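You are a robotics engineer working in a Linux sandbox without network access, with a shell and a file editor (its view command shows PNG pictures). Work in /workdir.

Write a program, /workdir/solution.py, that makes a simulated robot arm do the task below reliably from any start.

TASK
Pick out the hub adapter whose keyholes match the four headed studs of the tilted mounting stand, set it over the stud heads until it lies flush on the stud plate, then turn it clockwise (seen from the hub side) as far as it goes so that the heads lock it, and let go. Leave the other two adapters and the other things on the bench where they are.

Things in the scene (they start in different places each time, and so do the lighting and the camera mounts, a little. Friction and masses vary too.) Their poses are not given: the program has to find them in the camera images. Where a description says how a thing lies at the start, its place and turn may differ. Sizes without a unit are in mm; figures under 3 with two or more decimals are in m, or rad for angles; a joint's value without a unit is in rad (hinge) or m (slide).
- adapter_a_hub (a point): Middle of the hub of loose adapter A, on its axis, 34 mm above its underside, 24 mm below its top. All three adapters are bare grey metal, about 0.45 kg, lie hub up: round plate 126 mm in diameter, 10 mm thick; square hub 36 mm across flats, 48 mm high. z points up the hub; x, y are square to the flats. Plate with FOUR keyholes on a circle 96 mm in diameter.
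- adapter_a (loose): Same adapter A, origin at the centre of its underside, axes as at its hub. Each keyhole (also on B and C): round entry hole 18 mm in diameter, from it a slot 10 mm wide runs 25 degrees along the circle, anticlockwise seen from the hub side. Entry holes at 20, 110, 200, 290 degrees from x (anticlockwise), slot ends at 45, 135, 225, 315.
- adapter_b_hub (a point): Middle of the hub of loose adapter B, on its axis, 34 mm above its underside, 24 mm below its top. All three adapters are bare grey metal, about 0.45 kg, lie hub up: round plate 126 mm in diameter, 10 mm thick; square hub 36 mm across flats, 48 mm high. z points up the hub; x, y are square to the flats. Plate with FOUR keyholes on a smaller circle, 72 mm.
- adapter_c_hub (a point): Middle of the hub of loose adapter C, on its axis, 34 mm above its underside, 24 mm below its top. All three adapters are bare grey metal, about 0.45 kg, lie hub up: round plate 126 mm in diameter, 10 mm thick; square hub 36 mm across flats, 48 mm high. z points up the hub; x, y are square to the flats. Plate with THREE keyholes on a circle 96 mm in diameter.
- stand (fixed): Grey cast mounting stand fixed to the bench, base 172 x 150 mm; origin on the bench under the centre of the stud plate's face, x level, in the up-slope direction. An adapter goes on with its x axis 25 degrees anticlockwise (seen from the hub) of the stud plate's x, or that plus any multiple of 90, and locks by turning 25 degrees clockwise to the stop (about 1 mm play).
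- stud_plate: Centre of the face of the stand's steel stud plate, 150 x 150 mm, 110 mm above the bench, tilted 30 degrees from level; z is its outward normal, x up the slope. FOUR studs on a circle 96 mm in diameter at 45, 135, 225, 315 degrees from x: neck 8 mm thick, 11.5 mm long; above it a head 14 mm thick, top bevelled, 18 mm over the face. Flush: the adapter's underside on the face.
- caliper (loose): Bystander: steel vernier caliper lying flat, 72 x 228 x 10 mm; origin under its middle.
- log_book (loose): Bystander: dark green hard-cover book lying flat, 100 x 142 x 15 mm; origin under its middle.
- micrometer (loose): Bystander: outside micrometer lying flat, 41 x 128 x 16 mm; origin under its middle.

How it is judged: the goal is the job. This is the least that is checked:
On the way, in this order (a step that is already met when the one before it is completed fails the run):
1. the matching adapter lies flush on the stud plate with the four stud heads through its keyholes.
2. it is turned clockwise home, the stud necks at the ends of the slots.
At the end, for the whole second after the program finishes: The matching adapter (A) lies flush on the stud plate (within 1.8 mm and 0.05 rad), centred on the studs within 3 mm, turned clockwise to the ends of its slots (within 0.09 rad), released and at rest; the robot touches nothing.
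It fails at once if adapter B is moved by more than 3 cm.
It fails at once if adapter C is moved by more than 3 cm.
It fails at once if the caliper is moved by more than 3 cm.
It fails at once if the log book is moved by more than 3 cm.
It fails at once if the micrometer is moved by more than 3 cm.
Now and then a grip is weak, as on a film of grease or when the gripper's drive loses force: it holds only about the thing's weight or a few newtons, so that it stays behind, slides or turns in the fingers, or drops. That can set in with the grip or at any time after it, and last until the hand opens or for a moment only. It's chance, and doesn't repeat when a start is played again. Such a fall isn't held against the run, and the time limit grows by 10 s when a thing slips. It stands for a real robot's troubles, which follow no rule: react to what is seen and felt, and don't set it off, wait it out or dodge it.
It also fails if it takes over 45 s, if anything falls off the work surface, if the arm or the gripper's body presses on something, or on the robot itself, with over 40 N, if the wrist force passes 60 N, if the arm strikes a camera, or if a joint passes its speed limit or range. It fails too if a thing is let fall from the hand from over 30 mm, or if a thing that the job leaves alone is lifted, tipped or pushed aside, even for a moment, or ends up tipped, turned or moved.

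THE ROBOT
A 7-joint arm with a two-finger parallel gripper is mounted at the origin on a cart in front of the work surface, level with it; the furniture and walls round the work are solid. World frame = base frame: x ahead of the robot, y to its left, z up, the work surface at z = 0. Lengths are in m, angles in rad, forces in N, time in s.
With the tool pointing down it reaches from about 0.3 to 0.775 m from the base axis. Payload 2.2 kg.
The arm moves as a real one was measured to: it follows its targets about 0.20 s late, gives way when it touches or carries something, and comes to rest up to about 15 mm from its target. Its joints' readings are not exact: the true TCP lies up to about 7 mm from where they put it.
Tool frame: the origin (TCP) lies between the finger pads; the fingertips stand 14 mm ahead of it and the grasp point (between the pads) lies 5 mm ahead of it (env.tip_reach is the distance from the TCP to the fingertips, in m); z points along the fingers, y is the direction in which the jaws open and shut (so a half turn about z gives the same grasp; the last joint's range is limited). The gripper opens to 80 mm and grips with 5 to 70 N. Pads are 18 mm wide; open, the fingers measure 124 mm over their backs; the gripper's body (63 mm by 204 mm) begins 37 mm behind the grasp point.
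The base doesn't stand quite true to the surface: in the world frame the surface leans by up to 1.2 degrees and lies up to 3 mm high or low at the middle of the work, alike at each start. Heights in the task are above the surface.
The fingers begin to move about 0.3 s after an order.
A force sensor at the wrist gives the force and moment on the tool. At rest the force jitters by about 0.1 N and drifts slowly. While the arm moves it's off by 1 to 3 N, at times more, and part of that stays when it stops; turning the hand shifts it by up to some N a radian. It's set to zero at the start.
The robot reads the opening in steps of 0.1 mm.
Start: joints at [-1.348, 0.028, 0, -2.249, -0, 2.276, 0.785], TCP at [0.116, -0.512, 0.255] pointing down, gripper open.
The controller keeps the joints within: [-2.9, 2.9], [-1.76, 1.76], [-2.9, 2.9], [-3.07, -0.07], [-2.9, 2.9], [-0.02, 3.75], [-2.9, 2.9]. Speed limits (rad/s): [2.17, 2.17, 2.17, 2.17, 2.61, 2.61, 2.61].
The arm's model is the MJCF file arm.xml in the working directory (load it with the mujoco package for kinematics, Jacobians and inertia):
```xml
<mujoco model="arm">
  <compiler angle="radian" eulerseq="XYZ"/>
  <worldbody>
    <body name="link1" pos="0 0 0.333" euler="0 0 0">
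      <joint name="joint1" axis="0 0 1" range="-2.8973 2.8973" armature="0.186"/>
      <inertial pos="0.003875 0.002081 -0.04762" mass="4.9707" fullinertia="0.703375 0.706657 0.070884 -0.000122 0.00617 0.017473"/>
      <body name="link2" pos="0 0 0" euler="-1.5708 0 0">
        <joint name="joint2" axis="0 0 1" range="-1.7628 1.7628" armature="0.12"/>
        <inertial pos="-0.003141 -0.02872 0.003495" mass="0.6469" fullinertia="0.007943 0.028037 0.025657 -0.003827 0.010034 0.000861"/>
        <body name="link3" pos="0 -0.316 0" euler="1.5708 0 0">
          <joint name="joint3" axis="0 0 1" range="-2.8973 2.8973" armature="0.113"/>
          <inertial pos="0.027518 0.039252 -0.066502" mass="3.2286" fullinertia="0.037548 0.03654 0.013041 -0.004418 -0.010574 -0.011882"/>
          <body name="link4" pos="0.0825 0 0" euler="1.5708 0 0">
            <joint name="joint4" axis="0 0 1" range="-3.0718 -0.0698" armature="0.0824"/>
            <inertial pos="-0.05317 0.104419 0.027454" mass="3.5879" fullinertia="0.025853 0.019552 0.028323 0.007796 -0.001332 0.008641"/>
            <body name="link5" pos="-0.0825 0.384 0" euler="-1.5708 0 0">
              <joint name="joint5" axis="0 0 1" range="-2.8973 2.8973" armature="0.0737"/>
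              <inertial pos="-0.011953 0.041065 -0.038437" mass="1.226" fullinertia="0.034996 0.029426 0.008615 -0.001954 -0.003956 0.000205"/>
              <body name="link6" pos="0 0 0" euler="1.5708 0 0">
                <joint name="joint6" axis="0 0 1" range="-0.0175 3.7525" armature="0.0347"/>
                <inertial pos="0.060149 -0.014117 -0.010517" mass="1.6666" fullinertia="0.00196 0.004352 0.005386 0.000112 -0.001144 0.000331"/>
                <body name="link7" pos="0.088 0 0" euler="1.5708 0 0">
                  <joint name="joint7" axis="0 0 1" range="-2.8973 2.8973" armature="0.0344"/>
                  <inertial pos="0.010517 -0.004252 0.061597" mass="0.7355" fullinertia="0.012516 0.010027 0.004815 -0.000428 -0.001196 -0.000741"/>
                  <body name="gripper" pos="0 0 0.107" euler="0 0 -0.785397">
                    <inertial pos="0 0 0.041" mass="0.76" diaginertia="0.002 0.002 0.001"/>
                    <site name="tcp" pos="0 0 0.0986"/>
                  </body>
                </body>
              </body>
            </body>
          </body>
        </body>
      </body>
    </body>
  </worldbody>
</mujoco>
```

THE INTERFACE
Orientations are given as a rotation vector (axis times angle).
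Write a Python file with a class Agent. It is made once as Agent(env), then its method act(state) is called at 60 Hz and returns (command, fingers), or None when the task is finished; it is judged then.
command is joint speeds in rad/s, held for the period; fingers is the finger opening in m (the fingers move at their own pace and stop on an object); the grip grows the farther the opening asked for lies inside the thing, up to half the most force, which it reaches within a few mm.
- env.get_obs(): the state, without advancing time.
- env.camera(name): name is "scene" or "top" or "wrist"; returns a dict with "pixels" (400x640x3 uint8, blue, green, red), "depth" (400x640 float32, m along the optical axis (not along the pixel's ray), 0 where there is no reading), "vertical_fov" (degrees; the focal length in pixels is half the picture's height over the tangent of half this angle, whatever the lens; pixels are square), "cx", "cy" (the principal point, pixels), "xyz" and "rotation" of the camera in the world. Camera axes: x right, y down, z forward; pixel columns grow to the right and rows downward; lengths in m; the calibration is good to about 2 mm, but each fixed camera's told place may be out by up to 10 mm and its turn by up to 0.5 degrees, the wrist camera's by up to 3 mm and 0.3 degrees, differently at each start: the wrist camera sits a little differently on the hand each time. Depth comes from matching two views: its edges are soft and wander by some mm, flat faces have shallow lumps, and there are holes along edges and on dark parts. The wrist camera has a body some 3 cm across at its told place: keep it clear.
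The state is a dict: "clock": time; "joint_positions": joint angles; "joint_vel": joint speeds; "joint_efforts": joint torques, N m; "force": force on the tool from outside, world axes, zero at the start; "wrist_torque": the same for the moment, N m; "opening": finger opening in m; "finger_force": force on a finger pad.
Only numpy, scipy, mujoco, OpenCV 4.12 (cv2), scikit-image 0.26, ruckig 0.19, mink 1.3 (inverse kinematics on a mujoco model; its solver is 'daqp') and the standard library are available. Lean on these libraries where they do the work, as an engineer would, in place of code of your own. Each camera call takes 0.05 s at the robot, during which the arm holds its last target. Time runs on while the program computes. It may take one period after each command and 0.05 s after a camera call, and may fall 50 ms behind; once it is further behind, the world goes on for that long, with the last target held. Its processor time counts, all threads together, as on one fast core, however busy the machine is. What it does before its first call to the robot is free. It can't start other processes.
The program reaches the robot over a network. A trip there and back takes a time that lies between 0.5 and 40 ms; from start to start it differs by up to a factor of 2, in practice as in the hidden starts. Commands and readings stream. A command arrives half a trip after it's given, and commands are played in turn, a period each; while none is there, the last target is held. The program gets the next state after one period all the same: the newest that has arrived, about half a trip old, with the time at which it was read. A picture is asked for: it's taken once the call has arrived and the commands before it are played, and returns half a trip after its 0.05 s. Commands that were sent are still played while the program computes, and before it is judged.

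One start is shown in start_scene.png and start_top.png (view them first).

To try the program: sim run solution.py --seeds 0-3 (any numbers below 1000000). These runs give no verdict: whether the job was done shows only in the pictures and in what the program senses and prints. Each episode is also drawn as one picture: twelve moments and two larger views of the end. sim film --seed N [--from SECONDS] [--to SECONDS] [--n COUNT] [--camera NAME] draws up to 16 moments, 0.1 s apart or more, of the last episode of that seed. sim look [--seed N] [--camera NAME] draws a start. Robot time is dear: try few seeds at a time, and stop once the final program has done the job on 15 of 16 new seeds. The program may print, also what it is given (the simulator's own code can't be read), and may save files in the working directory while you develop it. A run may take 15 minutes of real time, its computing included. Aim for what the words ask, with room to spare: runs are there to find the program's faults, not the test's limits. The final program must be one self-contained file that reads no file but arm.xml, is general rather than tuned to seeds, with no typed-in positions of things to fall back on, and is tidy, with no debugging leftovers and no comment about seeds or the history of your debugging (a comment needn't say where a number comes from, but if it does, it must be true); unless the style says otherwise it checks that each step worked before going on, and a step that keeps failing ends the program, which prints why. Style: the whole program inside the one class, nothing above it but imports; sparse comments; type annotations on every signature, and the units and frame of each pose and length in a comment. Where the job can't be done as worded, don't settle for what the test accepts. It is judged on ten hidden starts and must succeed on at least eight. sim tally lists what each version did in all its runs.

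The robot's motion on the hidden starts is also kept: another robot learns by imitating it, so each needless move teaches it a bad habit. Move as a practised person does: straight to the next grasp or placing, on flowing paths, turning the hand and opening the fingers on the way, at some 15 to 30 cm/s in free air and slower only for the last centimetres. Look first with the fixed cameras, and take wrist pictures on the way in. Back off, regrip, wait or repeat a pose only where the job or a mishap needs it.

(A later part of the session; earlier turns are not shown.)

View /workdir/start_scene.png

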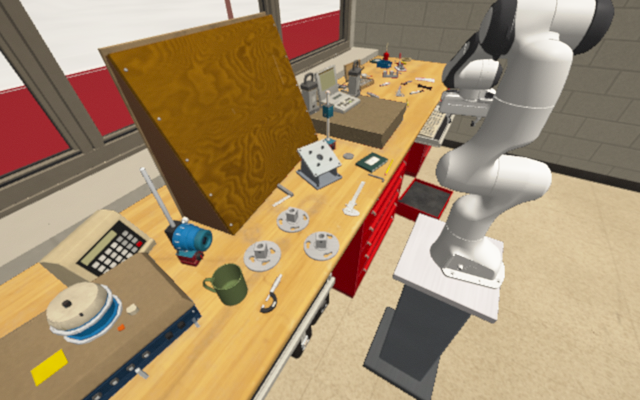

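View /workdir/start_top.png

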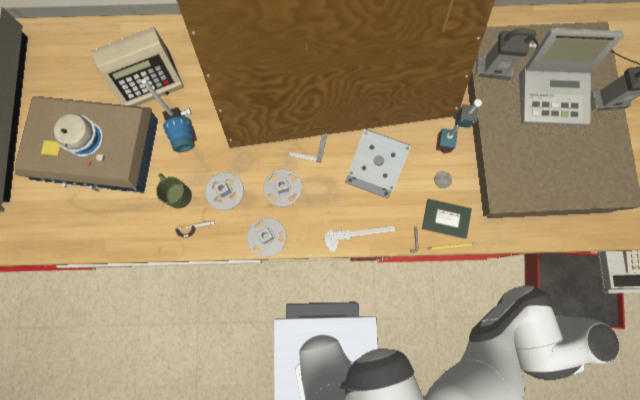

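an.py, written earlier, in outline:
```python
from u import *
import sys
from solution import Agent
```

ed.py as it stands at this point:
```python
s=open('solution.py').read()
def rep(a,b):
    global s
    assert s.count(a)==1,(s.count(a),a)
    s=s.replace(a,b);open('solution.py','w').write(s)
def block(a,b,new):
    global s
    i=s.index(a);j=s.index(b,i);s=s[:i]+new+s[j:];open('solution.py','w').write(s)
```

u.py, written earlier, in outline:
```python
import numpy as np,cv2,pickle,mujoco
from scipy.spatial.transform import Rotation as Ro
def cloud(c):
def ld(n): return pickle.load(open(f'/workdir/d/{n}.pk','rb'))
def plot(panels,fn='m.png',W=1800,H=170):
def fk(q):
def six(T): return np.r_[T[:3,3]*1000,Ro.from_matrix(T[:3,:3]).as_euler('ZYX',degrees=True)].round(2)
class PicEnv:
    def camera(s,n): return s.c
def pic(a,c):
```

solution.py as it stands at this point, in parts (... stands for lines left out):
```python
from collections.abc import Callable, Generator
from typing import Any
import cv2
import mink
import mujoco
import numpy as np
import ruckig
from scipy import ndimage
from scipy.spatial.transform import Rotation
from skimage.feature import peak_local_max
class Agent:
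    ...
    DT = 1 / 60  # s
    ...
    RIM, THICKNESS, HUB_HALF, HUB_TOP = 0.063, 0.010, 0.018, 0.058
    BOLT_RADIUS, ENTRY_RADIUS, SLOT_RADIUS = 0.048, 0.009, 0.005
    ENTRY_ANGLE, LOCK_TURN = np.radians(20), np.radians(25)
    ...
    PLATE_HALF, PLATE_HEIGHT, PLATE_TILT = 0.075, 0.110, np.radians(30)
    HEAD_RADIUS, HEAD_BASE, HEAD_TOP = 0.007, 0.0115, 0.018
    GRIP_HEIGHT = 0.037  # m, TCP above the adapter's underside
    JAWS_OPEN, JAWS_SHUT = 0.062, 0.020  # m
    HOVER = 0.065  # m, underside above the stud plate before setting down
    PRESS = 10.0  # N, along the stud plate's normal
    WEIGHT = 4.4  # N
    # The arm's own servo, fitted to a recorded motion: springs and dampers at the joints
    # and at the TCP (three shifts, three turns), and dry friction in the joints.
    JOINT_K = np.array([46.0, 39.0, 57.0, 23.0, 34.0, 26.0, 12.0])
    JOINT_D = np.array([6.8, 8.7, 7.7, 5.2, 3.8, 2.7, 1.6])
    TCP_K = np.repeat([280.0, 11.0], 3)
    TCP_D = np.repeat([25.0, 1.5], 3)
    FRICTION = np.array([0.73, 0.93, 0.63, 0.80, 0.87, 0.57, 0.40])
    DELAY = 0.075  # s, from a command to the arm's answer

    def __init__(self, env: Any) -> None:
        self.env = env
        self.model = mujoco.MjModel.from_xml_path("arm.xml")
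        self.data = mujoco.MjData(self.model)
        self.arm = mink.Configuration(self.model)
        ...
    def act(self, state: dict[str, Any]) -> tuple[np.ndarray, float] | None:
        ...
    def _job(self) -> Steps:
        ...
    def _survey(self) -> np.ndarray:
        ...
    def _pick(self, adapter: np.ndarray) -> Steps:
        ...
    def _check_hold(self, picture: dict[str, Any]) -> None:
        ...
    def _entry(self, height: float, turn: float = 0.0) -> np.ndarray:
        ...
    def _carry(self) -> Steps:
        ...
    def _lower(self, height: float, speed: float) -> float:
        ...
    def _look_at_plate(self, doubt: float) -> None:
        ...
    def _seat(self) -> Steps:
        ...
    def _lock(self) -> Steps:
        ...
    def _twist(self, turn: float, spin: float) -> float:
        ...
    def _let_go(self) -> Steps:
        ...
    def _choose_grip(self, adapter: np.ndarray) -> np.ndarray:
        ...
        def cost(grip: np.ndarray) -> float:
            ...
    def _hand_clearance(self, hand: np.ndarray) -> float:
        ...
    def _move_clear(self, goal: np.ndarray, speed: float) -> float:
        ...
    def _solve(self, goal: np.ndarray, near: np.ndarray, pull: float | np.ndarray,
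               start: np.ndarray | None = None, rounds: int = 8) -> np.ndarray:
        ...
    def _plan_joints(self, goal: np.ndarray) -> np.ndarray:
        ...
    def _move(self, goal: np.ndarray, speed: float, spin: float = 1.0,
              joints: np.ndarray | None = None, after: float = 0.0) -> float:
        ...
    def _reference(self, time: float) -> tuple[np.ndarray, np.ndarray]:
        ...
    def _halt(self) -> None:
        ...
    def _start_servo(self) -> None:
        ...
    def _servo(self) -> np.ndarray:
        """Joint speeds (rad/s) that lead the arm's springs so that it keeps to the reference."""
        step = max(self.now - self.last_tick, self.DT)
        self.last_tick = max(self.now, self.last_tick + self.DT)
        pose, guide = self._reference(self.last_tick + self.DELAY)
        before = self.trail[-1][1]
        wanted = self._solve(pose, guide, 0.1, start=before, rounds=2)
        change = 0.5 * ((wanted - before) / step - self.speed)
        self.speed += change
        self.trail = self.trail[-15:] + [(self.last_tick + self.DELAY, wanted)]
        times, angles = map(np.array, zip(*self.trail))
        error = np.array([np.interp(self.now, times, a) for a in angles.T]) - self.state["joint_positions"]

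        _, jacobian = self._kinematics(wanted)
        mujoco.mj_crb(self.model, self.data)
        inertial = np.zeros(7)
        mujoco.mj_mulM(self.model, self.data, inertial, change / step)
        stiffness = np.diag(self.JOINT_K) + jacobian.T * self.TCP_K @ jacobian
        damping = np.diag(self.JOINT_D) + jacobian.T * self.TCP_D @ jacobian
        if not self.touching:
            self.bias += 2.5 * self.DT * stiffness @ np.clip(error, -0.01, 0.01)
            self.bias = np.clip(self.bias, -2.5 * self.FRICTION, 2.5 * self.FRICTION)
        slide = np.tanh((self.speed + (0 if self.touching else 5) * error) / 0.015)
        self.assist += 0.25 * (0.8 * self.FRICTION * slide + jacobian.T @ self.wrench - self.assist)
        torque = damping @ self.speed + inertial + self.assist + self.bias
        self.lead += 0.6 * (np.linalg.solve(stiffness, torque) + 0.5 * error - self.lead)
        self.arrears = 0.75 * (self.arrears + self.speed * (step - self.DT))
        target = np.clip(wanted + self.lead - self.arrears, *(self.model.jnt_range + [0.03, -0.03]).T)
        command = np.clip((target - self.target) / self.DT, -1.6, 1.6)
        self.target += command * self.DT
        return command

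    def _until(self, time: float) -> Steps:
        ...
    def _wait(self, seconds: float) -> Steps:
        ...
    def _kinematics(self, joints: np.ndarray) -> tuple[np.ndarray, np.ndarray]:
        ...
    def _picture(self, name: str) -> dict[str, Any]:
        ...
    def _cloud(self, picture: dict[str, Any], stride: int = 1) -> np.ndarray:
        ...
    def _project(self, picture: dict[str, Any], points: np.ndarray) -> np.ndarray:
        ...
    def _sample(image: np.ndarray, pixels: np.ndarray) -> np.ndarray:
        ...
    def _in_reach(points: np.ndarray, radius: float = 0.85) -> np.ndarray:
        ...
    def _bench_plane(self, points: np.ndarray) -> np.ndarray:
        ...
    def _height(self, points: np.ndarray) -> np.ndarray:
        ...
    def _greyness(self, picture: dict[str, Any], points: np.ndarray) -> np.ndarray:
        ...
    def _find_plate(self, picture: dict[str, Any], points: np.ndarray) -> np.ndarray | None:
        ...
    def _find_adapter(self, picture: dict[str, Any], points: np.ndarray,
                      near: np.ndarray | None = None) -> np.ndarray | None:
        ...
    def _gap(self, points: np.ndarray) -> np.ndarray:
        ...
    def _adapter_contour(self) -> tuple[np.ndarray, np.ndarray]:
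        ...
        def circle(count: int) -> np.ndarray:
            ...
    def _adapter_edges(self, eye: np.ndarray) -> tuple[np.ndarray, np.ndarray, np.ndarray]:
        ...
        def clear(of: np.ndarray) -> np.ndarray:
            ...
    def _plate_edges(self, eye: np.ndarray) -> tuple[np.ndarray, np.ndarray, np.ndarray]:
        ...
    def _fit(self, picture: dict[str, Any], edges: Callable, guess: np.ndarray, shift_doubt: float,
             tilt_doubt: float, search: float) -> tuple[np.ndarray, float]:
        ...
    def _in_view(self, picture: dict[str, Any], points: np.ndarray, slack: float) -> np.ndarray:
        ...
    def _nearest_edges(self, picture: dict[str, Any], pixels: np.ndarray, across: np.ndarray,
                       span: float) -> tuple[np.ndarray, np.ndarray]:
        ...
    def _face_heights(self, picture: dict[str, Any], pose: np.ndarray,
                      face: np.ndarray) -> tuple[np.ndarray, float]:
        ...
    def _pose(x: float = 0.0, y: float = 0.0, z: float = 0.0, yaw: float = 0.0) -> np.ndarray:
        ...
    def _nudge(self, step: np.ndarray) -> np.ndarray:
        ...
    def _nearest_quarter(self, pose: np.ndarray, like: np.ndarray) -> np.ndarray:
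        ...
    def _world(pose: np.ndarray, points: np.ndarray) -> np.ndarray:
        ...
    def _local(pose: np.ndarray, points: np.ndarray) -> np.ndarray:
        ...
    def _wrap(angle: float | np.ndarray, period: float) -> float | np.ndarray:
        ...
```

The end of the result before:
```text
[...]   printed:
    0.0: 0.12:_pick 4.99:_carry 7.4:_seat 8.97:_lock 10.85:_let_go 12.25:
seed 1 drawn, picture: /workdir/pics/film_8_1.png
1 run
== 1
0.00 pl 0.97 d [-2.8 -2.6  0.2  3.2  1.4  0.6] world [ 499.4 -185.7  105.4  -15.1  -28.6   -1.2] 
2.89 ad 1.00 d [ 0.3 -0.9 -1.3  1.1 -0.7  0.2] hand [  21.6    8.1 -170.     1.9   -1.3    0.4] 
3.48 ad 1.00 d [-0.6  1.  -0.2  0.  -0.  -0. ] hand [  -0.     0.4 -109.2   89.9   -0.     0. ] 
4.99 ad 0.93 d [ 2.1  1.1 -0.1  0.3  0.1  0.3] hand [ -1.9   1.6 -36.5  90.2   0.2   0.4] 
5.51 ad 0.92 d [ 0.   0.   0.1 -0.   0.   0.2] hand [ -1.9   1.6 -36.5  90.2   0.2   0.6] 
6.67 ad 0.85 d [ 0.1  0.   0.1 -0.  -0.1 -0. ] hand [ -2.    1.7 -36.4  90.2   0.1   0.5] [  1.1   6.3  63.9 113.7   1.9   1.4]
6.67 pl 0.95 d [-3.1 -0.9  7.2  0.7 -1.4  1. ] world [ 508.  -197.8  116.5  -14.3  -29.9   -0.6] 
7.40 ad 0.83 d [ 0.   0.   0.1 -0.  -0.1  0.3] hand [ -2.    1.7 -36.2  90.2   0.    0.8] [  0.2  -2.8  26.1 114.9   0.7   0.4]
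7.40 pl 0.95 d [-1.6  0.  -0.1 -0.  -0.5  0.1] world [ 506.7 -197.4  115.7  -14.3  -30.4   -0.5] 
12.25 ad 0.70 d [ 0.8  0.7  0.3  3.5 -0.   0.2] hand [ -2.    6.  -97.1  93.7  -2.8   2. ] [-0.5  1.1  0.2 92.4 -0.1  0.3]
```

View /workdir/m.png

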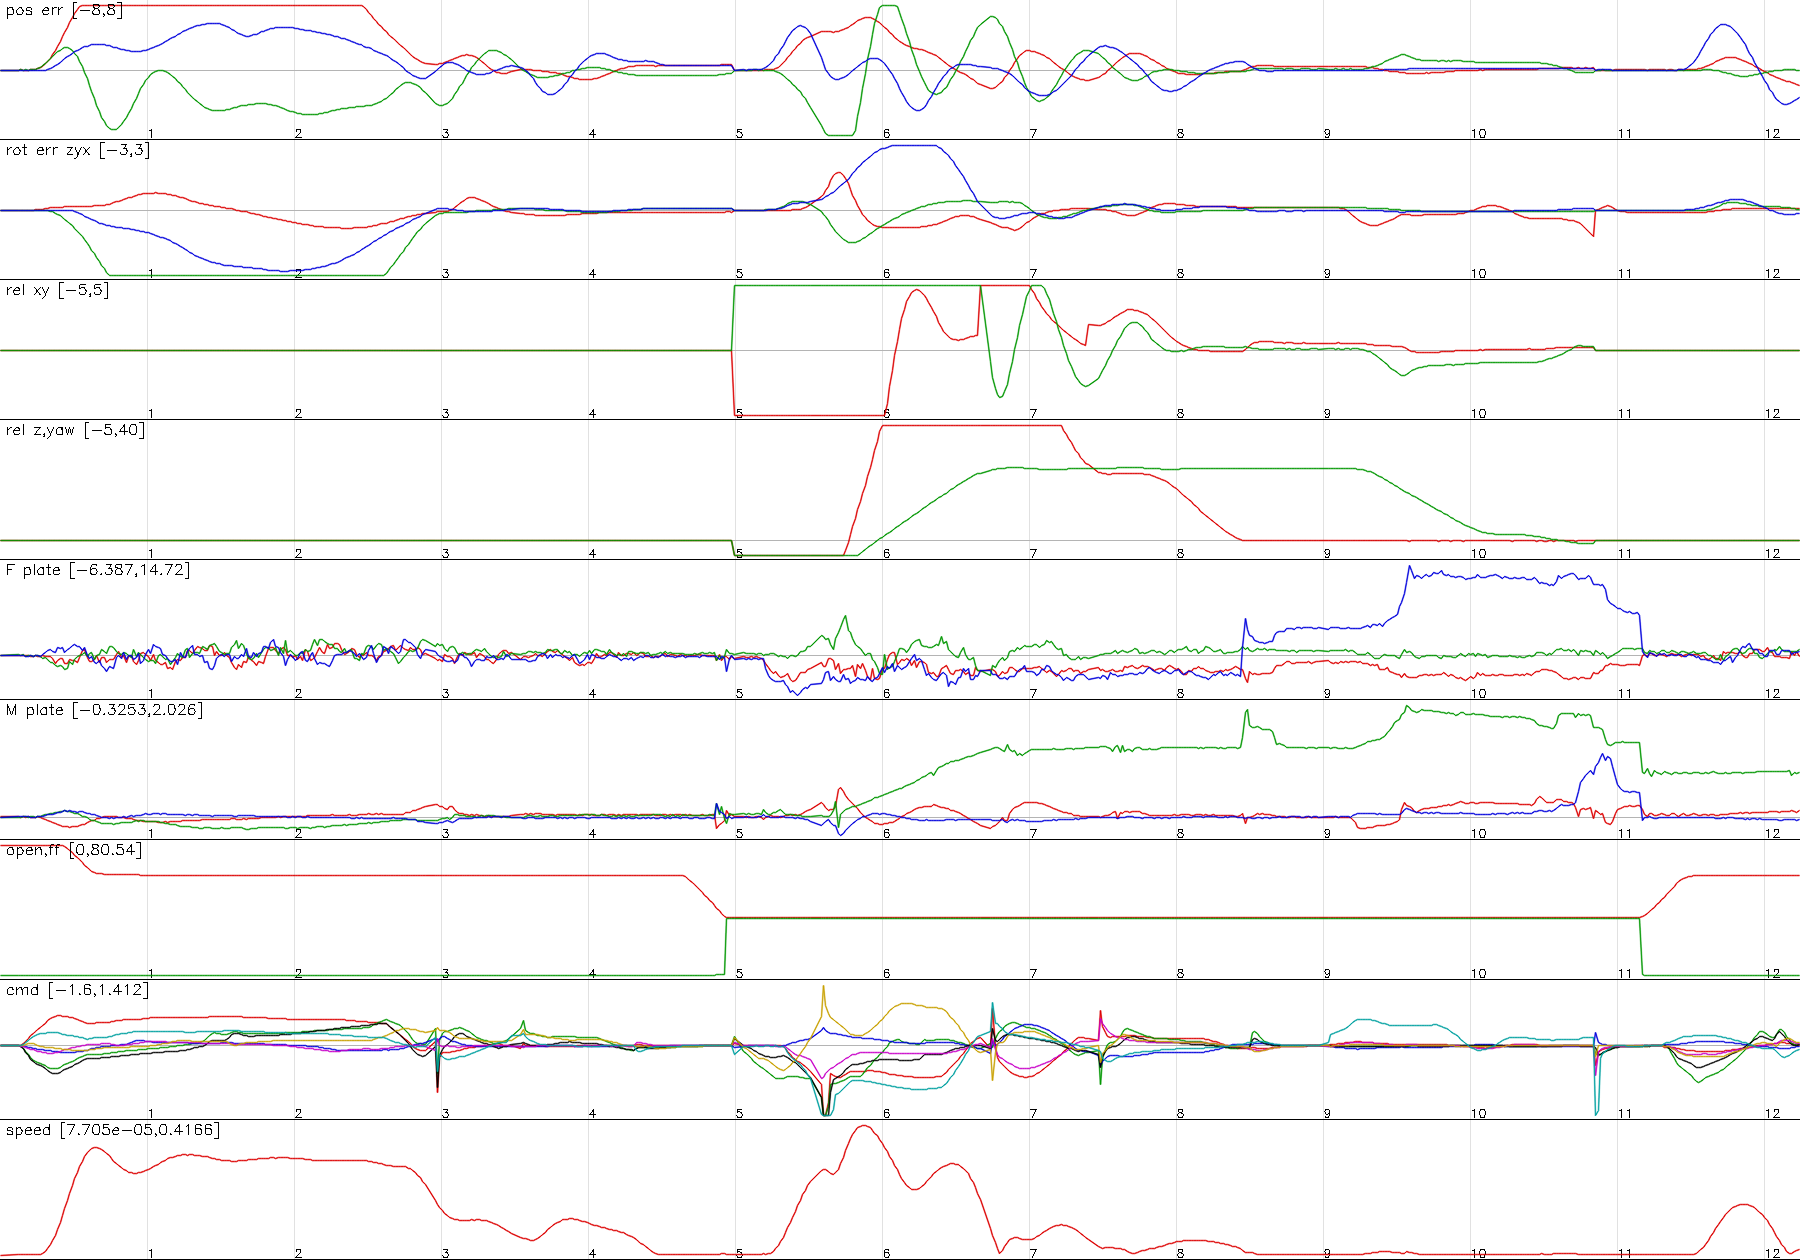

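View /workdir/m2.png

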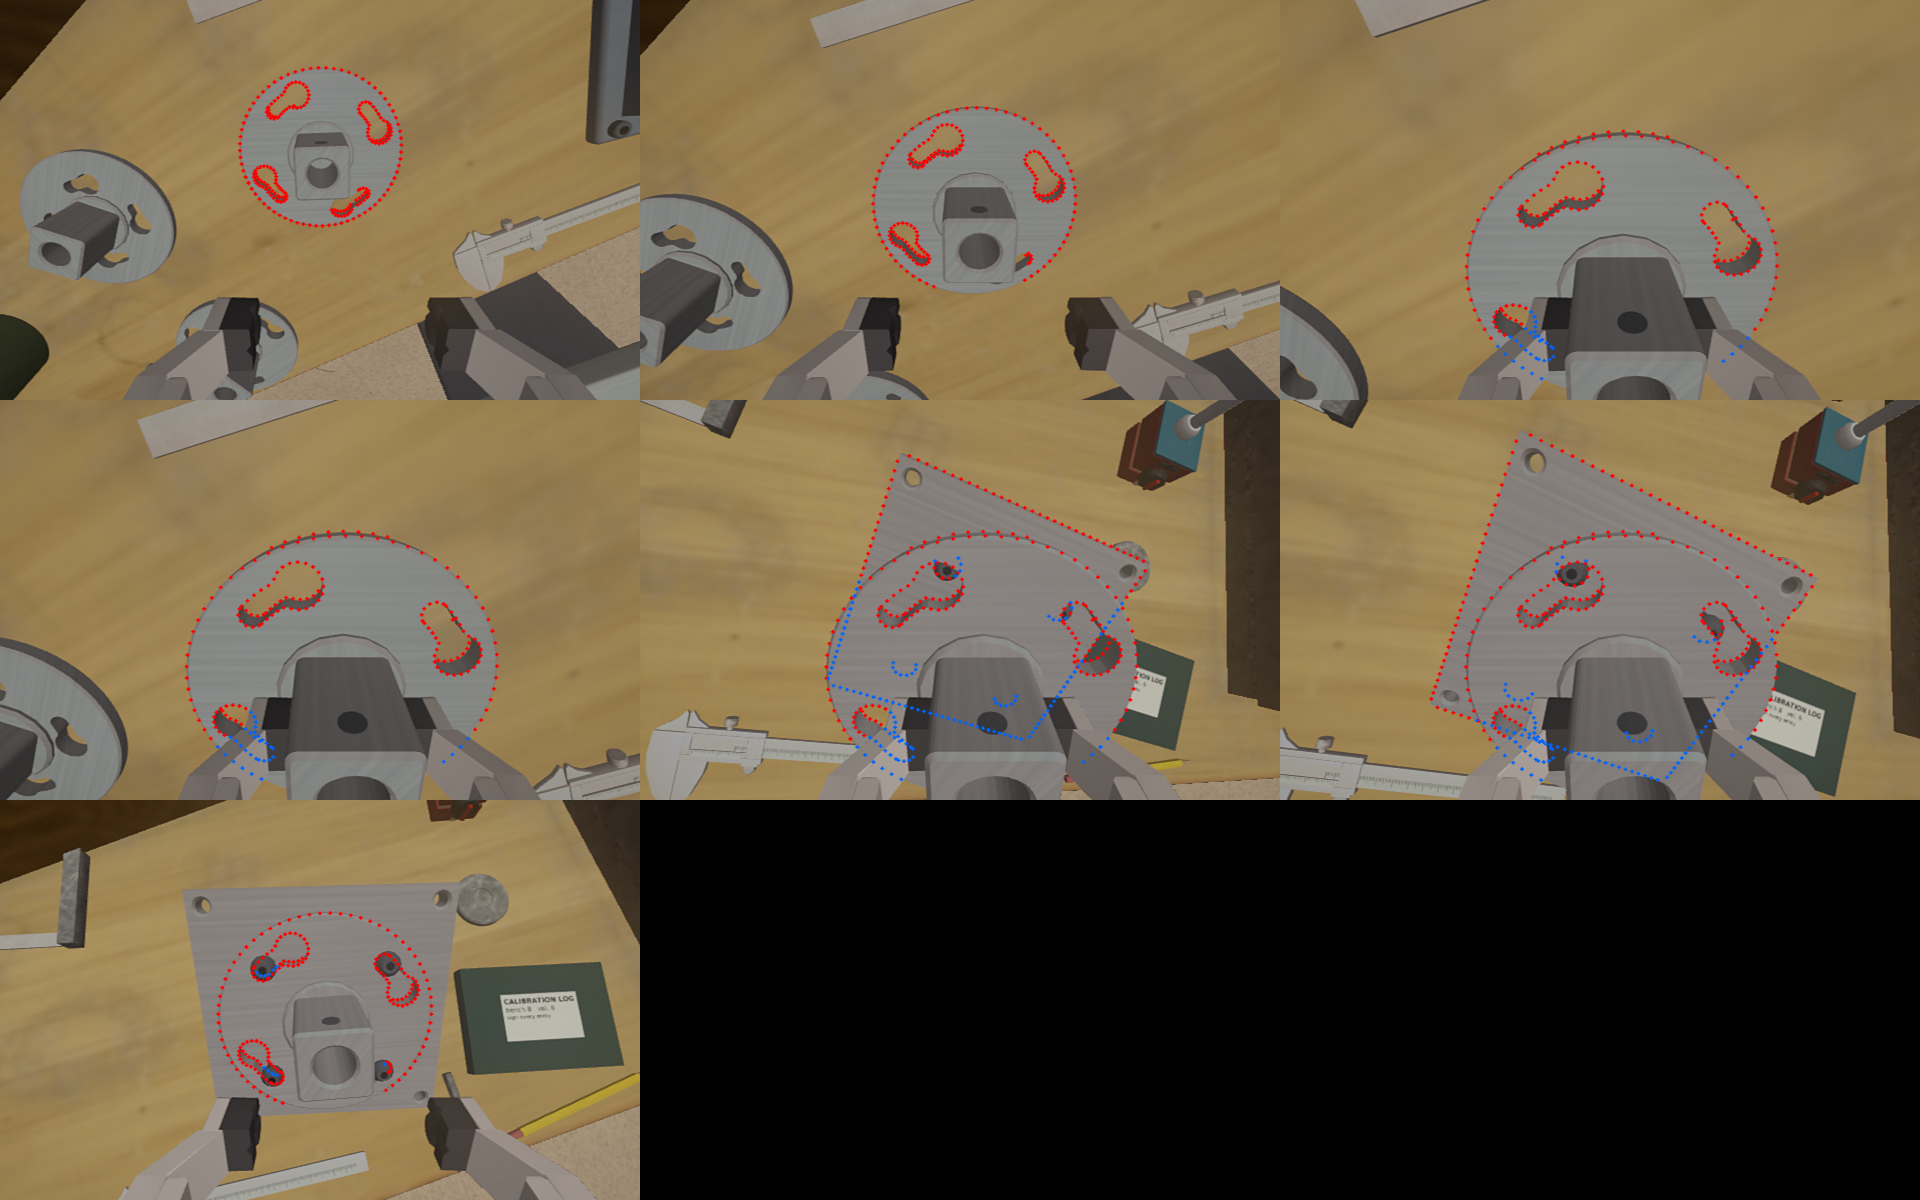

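```bash
cd /workdir; cat > t4.py <<'E'
from an import *
d=ld('r'+sys.argv[1]);f=d['F'][-1];p=pic(a,f['p'])
S,sc=a._fit(p,a._plate_edges,f['plate'],.004,.02,.004);print(six(inv(f['plate'])@S),sc,six(inv(S)@f['T']))
ims=[cv2.resize(p['pixels'],None,fx=4,fy=4,interpolation=cv2.INTER_CUBIC),draw(a,p,a._adapter_edges,f['T'],4)]
cv2.imwrite('m.png',np.hstack([i[400:1300,850:1750] for i in ims]))
E
python t4.py 1
```

View /workdir/m.png

View /workdir/pics/film_8_1.png

```text
[ 1.07  1.05  0.02  0.   -0.03  0.12] 0.9459459459459459 [-1.59  0.09  0.12 92.38  0.06  0.32]
```

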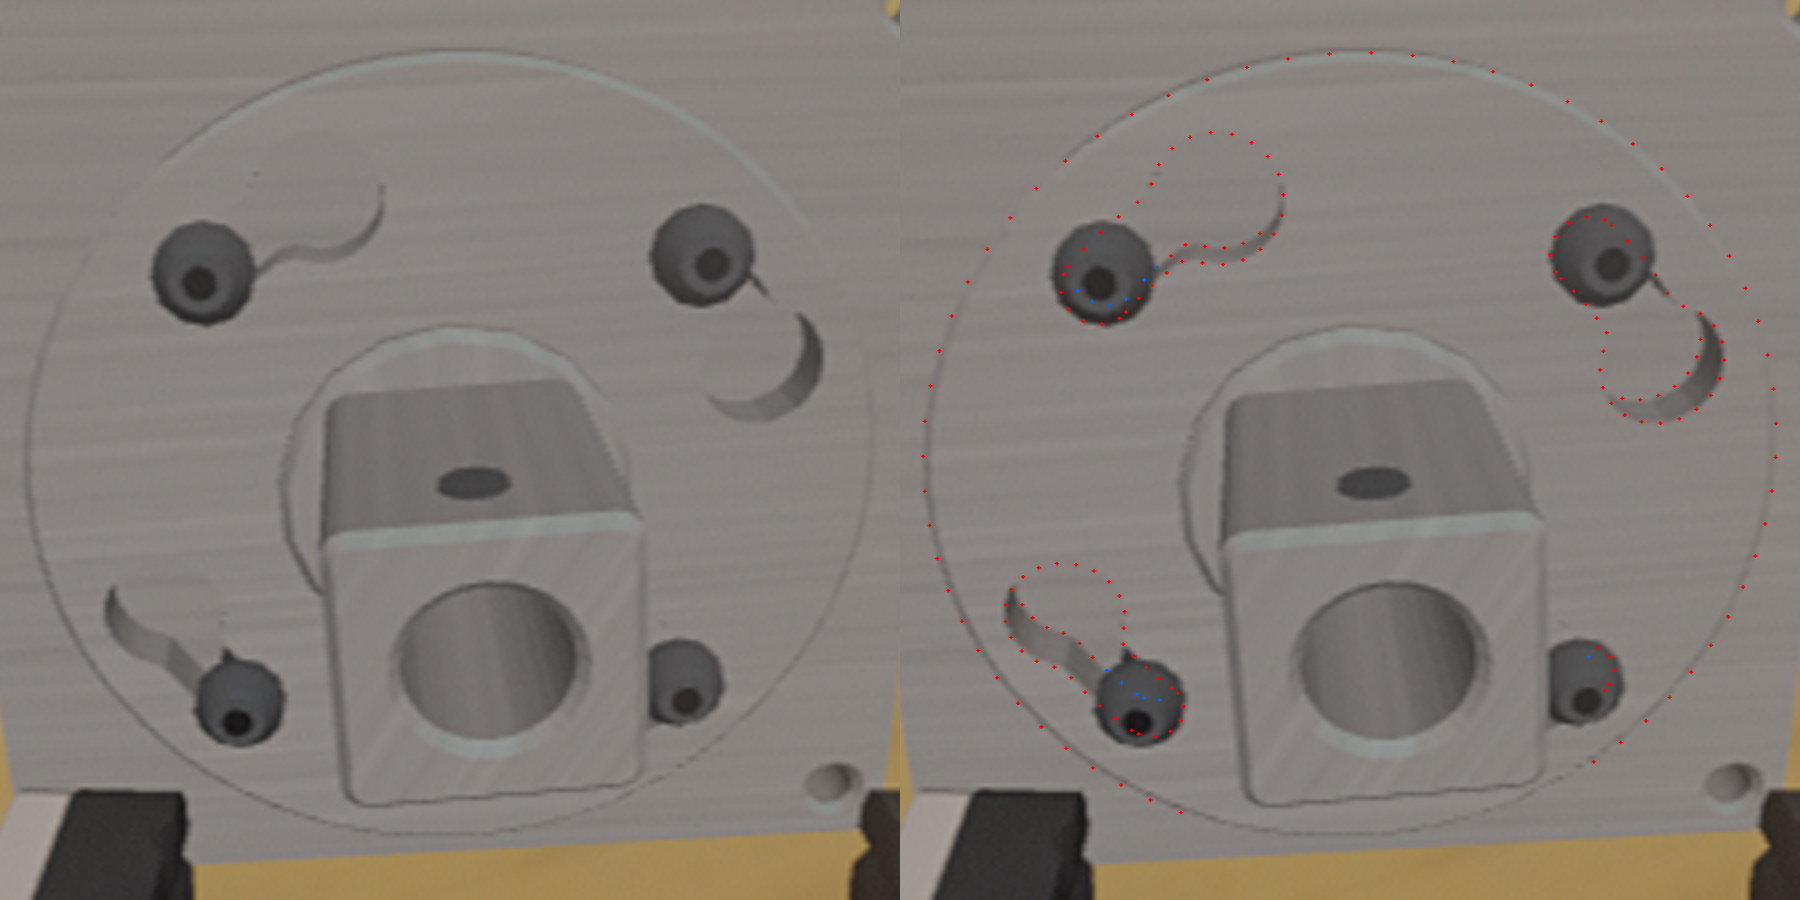

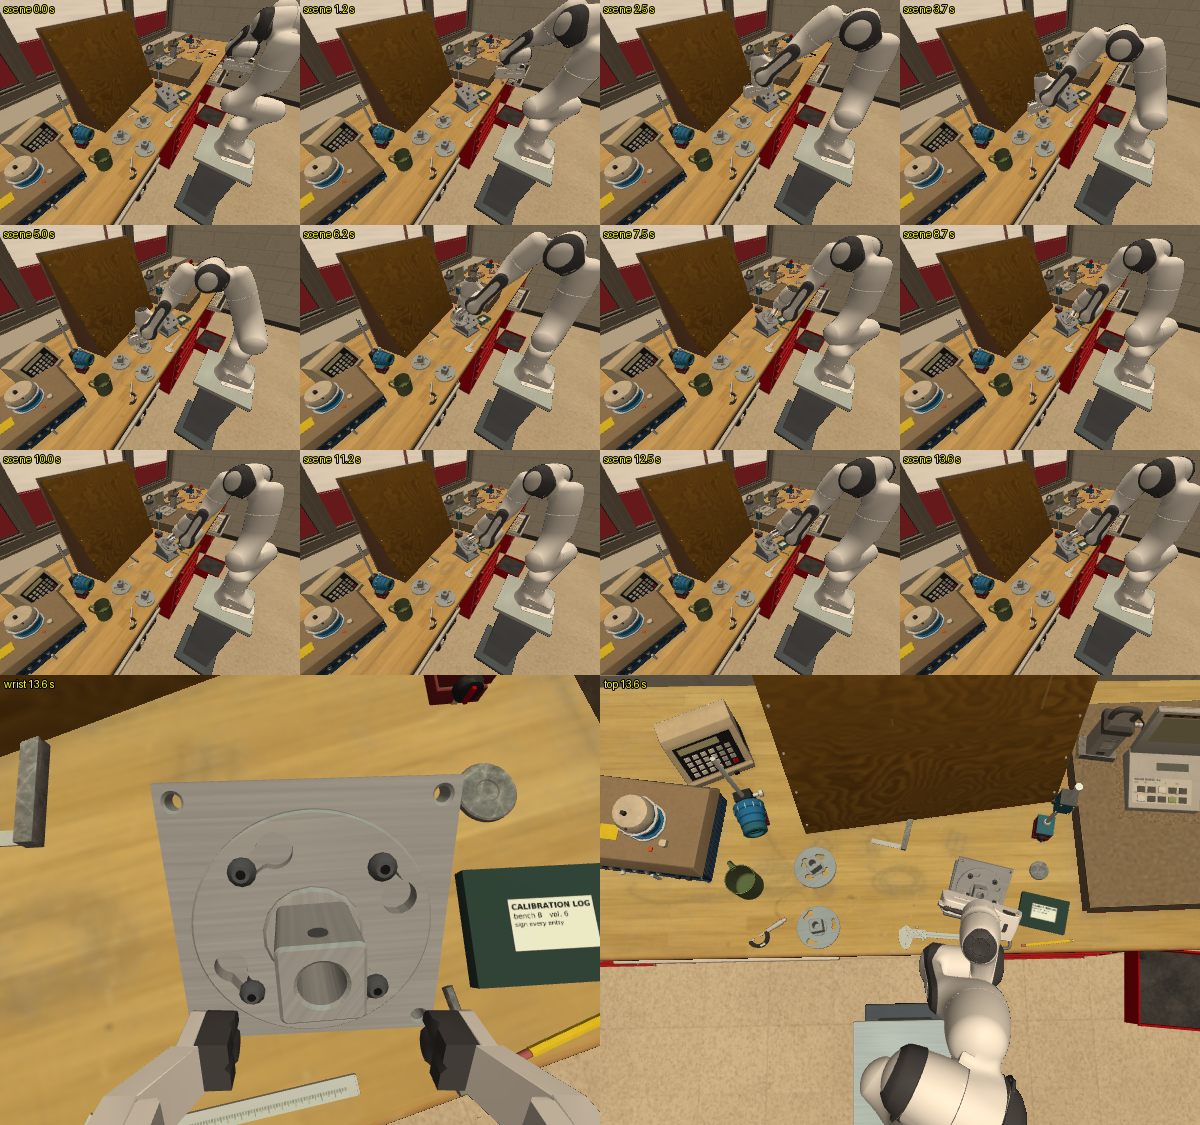

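```bash
cd /workdir; python - <<'E'
from ed import *
rep('error = np.array([np.interp(self.now, times, a) for a in angles.T]) - self.state["joint_positions"]',
'''due, just_before = (np.array([np.interp(self.now - ago, times, a) for a in angles.T]) for ago in (0, self.DT))
        error = due - self.state["joint_positions"]
        lag = (due - just_before) / self.DT - self.state["joint_vel"]''')
rep('torque = damping @ self.speed + inertial','torque = damping @ (self.speed + 0.3 * lag) + inertial')
E
cat > tune.py <<'E'
from u import *
import multiprocessing as mp
src=open('solution.py').read()
keys=['DELAY = 0.075','+= 2.5 * self.DT','else 5)','/ 0.015)','0.8 * self.FRICTION','+ 0.5 * error','+ 0.3 * lag','+= 0.6 * (','change = 0.5','+= 0.25 * (0.8']
x0=np.array([.075,2.5,5,.015,.8,.5,.3,.6,.5])
def mk(x):
    s=src
    for k,o,v in zip(keys,['0.075','2.5','5','0.015','0.8','0.5','0.3','0.6','0.5'],x):
        assert s.count(k)==1,k
        s=s.replace(k,k.replace(o,repr(float(v))))
    g={};exec(s,g);return g['Agent']
def sim(C,dl,fs,ms,seed):
    m=mujoco.MjModel.from_xml_path('arm.xml');m.opt.timestep=1/300;m.dof_frictionloss[:]=C.FRICTION*fs;m.dof_solimp[:,:2]=.9999;m.dof_solref[:,0]=.007;m.body_mass[-1]+=ms;m.dof_armature[:]*=1+ms;d=mujoco.MjData(m)
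    d.qpos[:]=[.3,.3,0,-2.3,0,2.6,1.];rs=np.random.RandomState(seed)
    class A(C):
        def _picture(s,n): s.pause=3;return dict(pose=s.hand)
        def _job(s):
            S=s._pose(.56,-.15,.11,-.6)@s._nudge(np.r_[0,0,0,0,-.524,0]);H=lambda h,x=0:S@s._pose(x,x,h+.037,.436)@np.diag([1.,-1,-1,1])
            e=s._move(H(.065),.25,joints=s._plan_joints(H(.065)));yield from s._until(e-.25);s._picture(0);s.t1=s.now+.25
            e=s._move(H(.026,.004),.08);yield from s._until(e-.3);s._picture(0)
            e=s._move(H(0,.003),.035);yield from s._until(e+.8)
    a=A(None);tg=d.qpos.copy();buf=[tg.copy()]*dl;J=np.zeros((6,7));E=[];a.t1=9;U=[]
    def adv(u):
        for k in range(5):
            tg[:]+=u/300;buf.append(tg.copy());x=buf.pop(0);mujoco.mj_step1(m,d);mujoco.mj_jacSite(m,d,J[:3],J[3:],0)
            d.qfrc_applied[:]=d.qfrc_bias+(np.diag(a.JOINT_K)+J.T*a.TCP_K@J)@(x-d.qpos)-(np.diag(a.JOINT_D)+J.T*a.TCP_D@J)@d.qvel-[.19,-.26,.1,.5,0,.13,0];mujoco.mj_step2(m,d)
    while 1:
        r=a.act(dict(clock=d.time,joint_positions=d.qpos.copy(),joint_vel=d.qvel+rs.randn(7)*7e-4,force=np.zeros(3),wrist_torque=np.zeros(3)))
        if r is None: break
        if d.time>a.t1: e=np.linalg.inv(a._reference(d.time)[0])@a.hand;E.append(np.r_[e[:2,3]*1e3,e[2,3]*400,e[0,2]*150,e[1,2]*150,e[0,1]*50])
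        for k in range(a.pause): adv(0*tg)
        a.pause=0;adv(r[0]);U.append(r[0])
    return np.sqrt((np.array(E)**2).sum(1).mean())+5*np.abs(np.diff(U,axis=0)).mean()
def cost(x):
    C=mk(x);return [sim(C,*c) for c in((17,1,.45,0),(21,.85,.45,1),(19,1.15,0,2))]
if __name__=='__main__':
    mu=np.log(x0);sd=np.array([.25,.5,.5,.5,.15,.6,.6,.3,.3]);print(cost(x0));rs=np.random.RandomState(0)
    with mp.Pool(4) as P:
        for it in range(9):
            X=np.minimum(mu+sd*rs.randn(40,9),np.log([1,9,20,1,.9,3,3,.8,.8]));c=np.array(P.map(cost,np.exp(X)));k=np.argsort(c.mean(1))[:8];mu=X[k].mean(0);sd=.6*sd+.4*X[k].std(0);print(np.exp(mu),c[k].mean(0),flush=True)
E
OMP_NUM_THREADS=1 python tune.py
```

```text
[np.float64(1.2565189976998132), np.float64(1.2095995427111847), np.float64(1.0010378204091608)]
[0.0722 2.0171 4.2085 0.0132 0.8122 0.3945 0.3365 0.5753 0.466 ] [1.1876 1.3924 1.064 ]
[0.0739 1.8763 3.7888 0.0125 0.7704 0.4546 0.5255 0.6241 0.4665] [1.1174 1.1269 1.1087]
[0.0751 1.7854 3.3141 0.0101 0.8145 0.4875 0.6347 0.6993 0.4936] [0.9344 0.9017 0.9633]
[0.0748 1.942  3.256  0.011  0.8321 0.5224 0.5833 0.7687 0.4926] [0.896  0.9169 0.8967]
[0.0754 2.1493 3.3654 0.0134 0.8534 0.5201 0.6718 0.7353 0.5341] [0.8656 0.8487 0.8249]
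[0.072  2.3667 3.8023 0.0136 0.84   0.5542 0.6912 0.7641 0.6308] [0.735  0.8303 0.7826]
[0.0719 2.4105 3.456  0.0151 0.8611 0.6157 0.8769 0.7477 0.6982] [0.6602 0.7677 0.7472]
[0.0729 2.5823 3.5623 0.016  0.8821 0.5771 0.828  0.7514 0.7579] [0.658  0.7339 0.6835]
[0.0735 2.4746 3.7952 0.0141 0.8889 0.6457 0.7989 0.7665 0.763 ] [0.6513 0.7106 0.6711]
```

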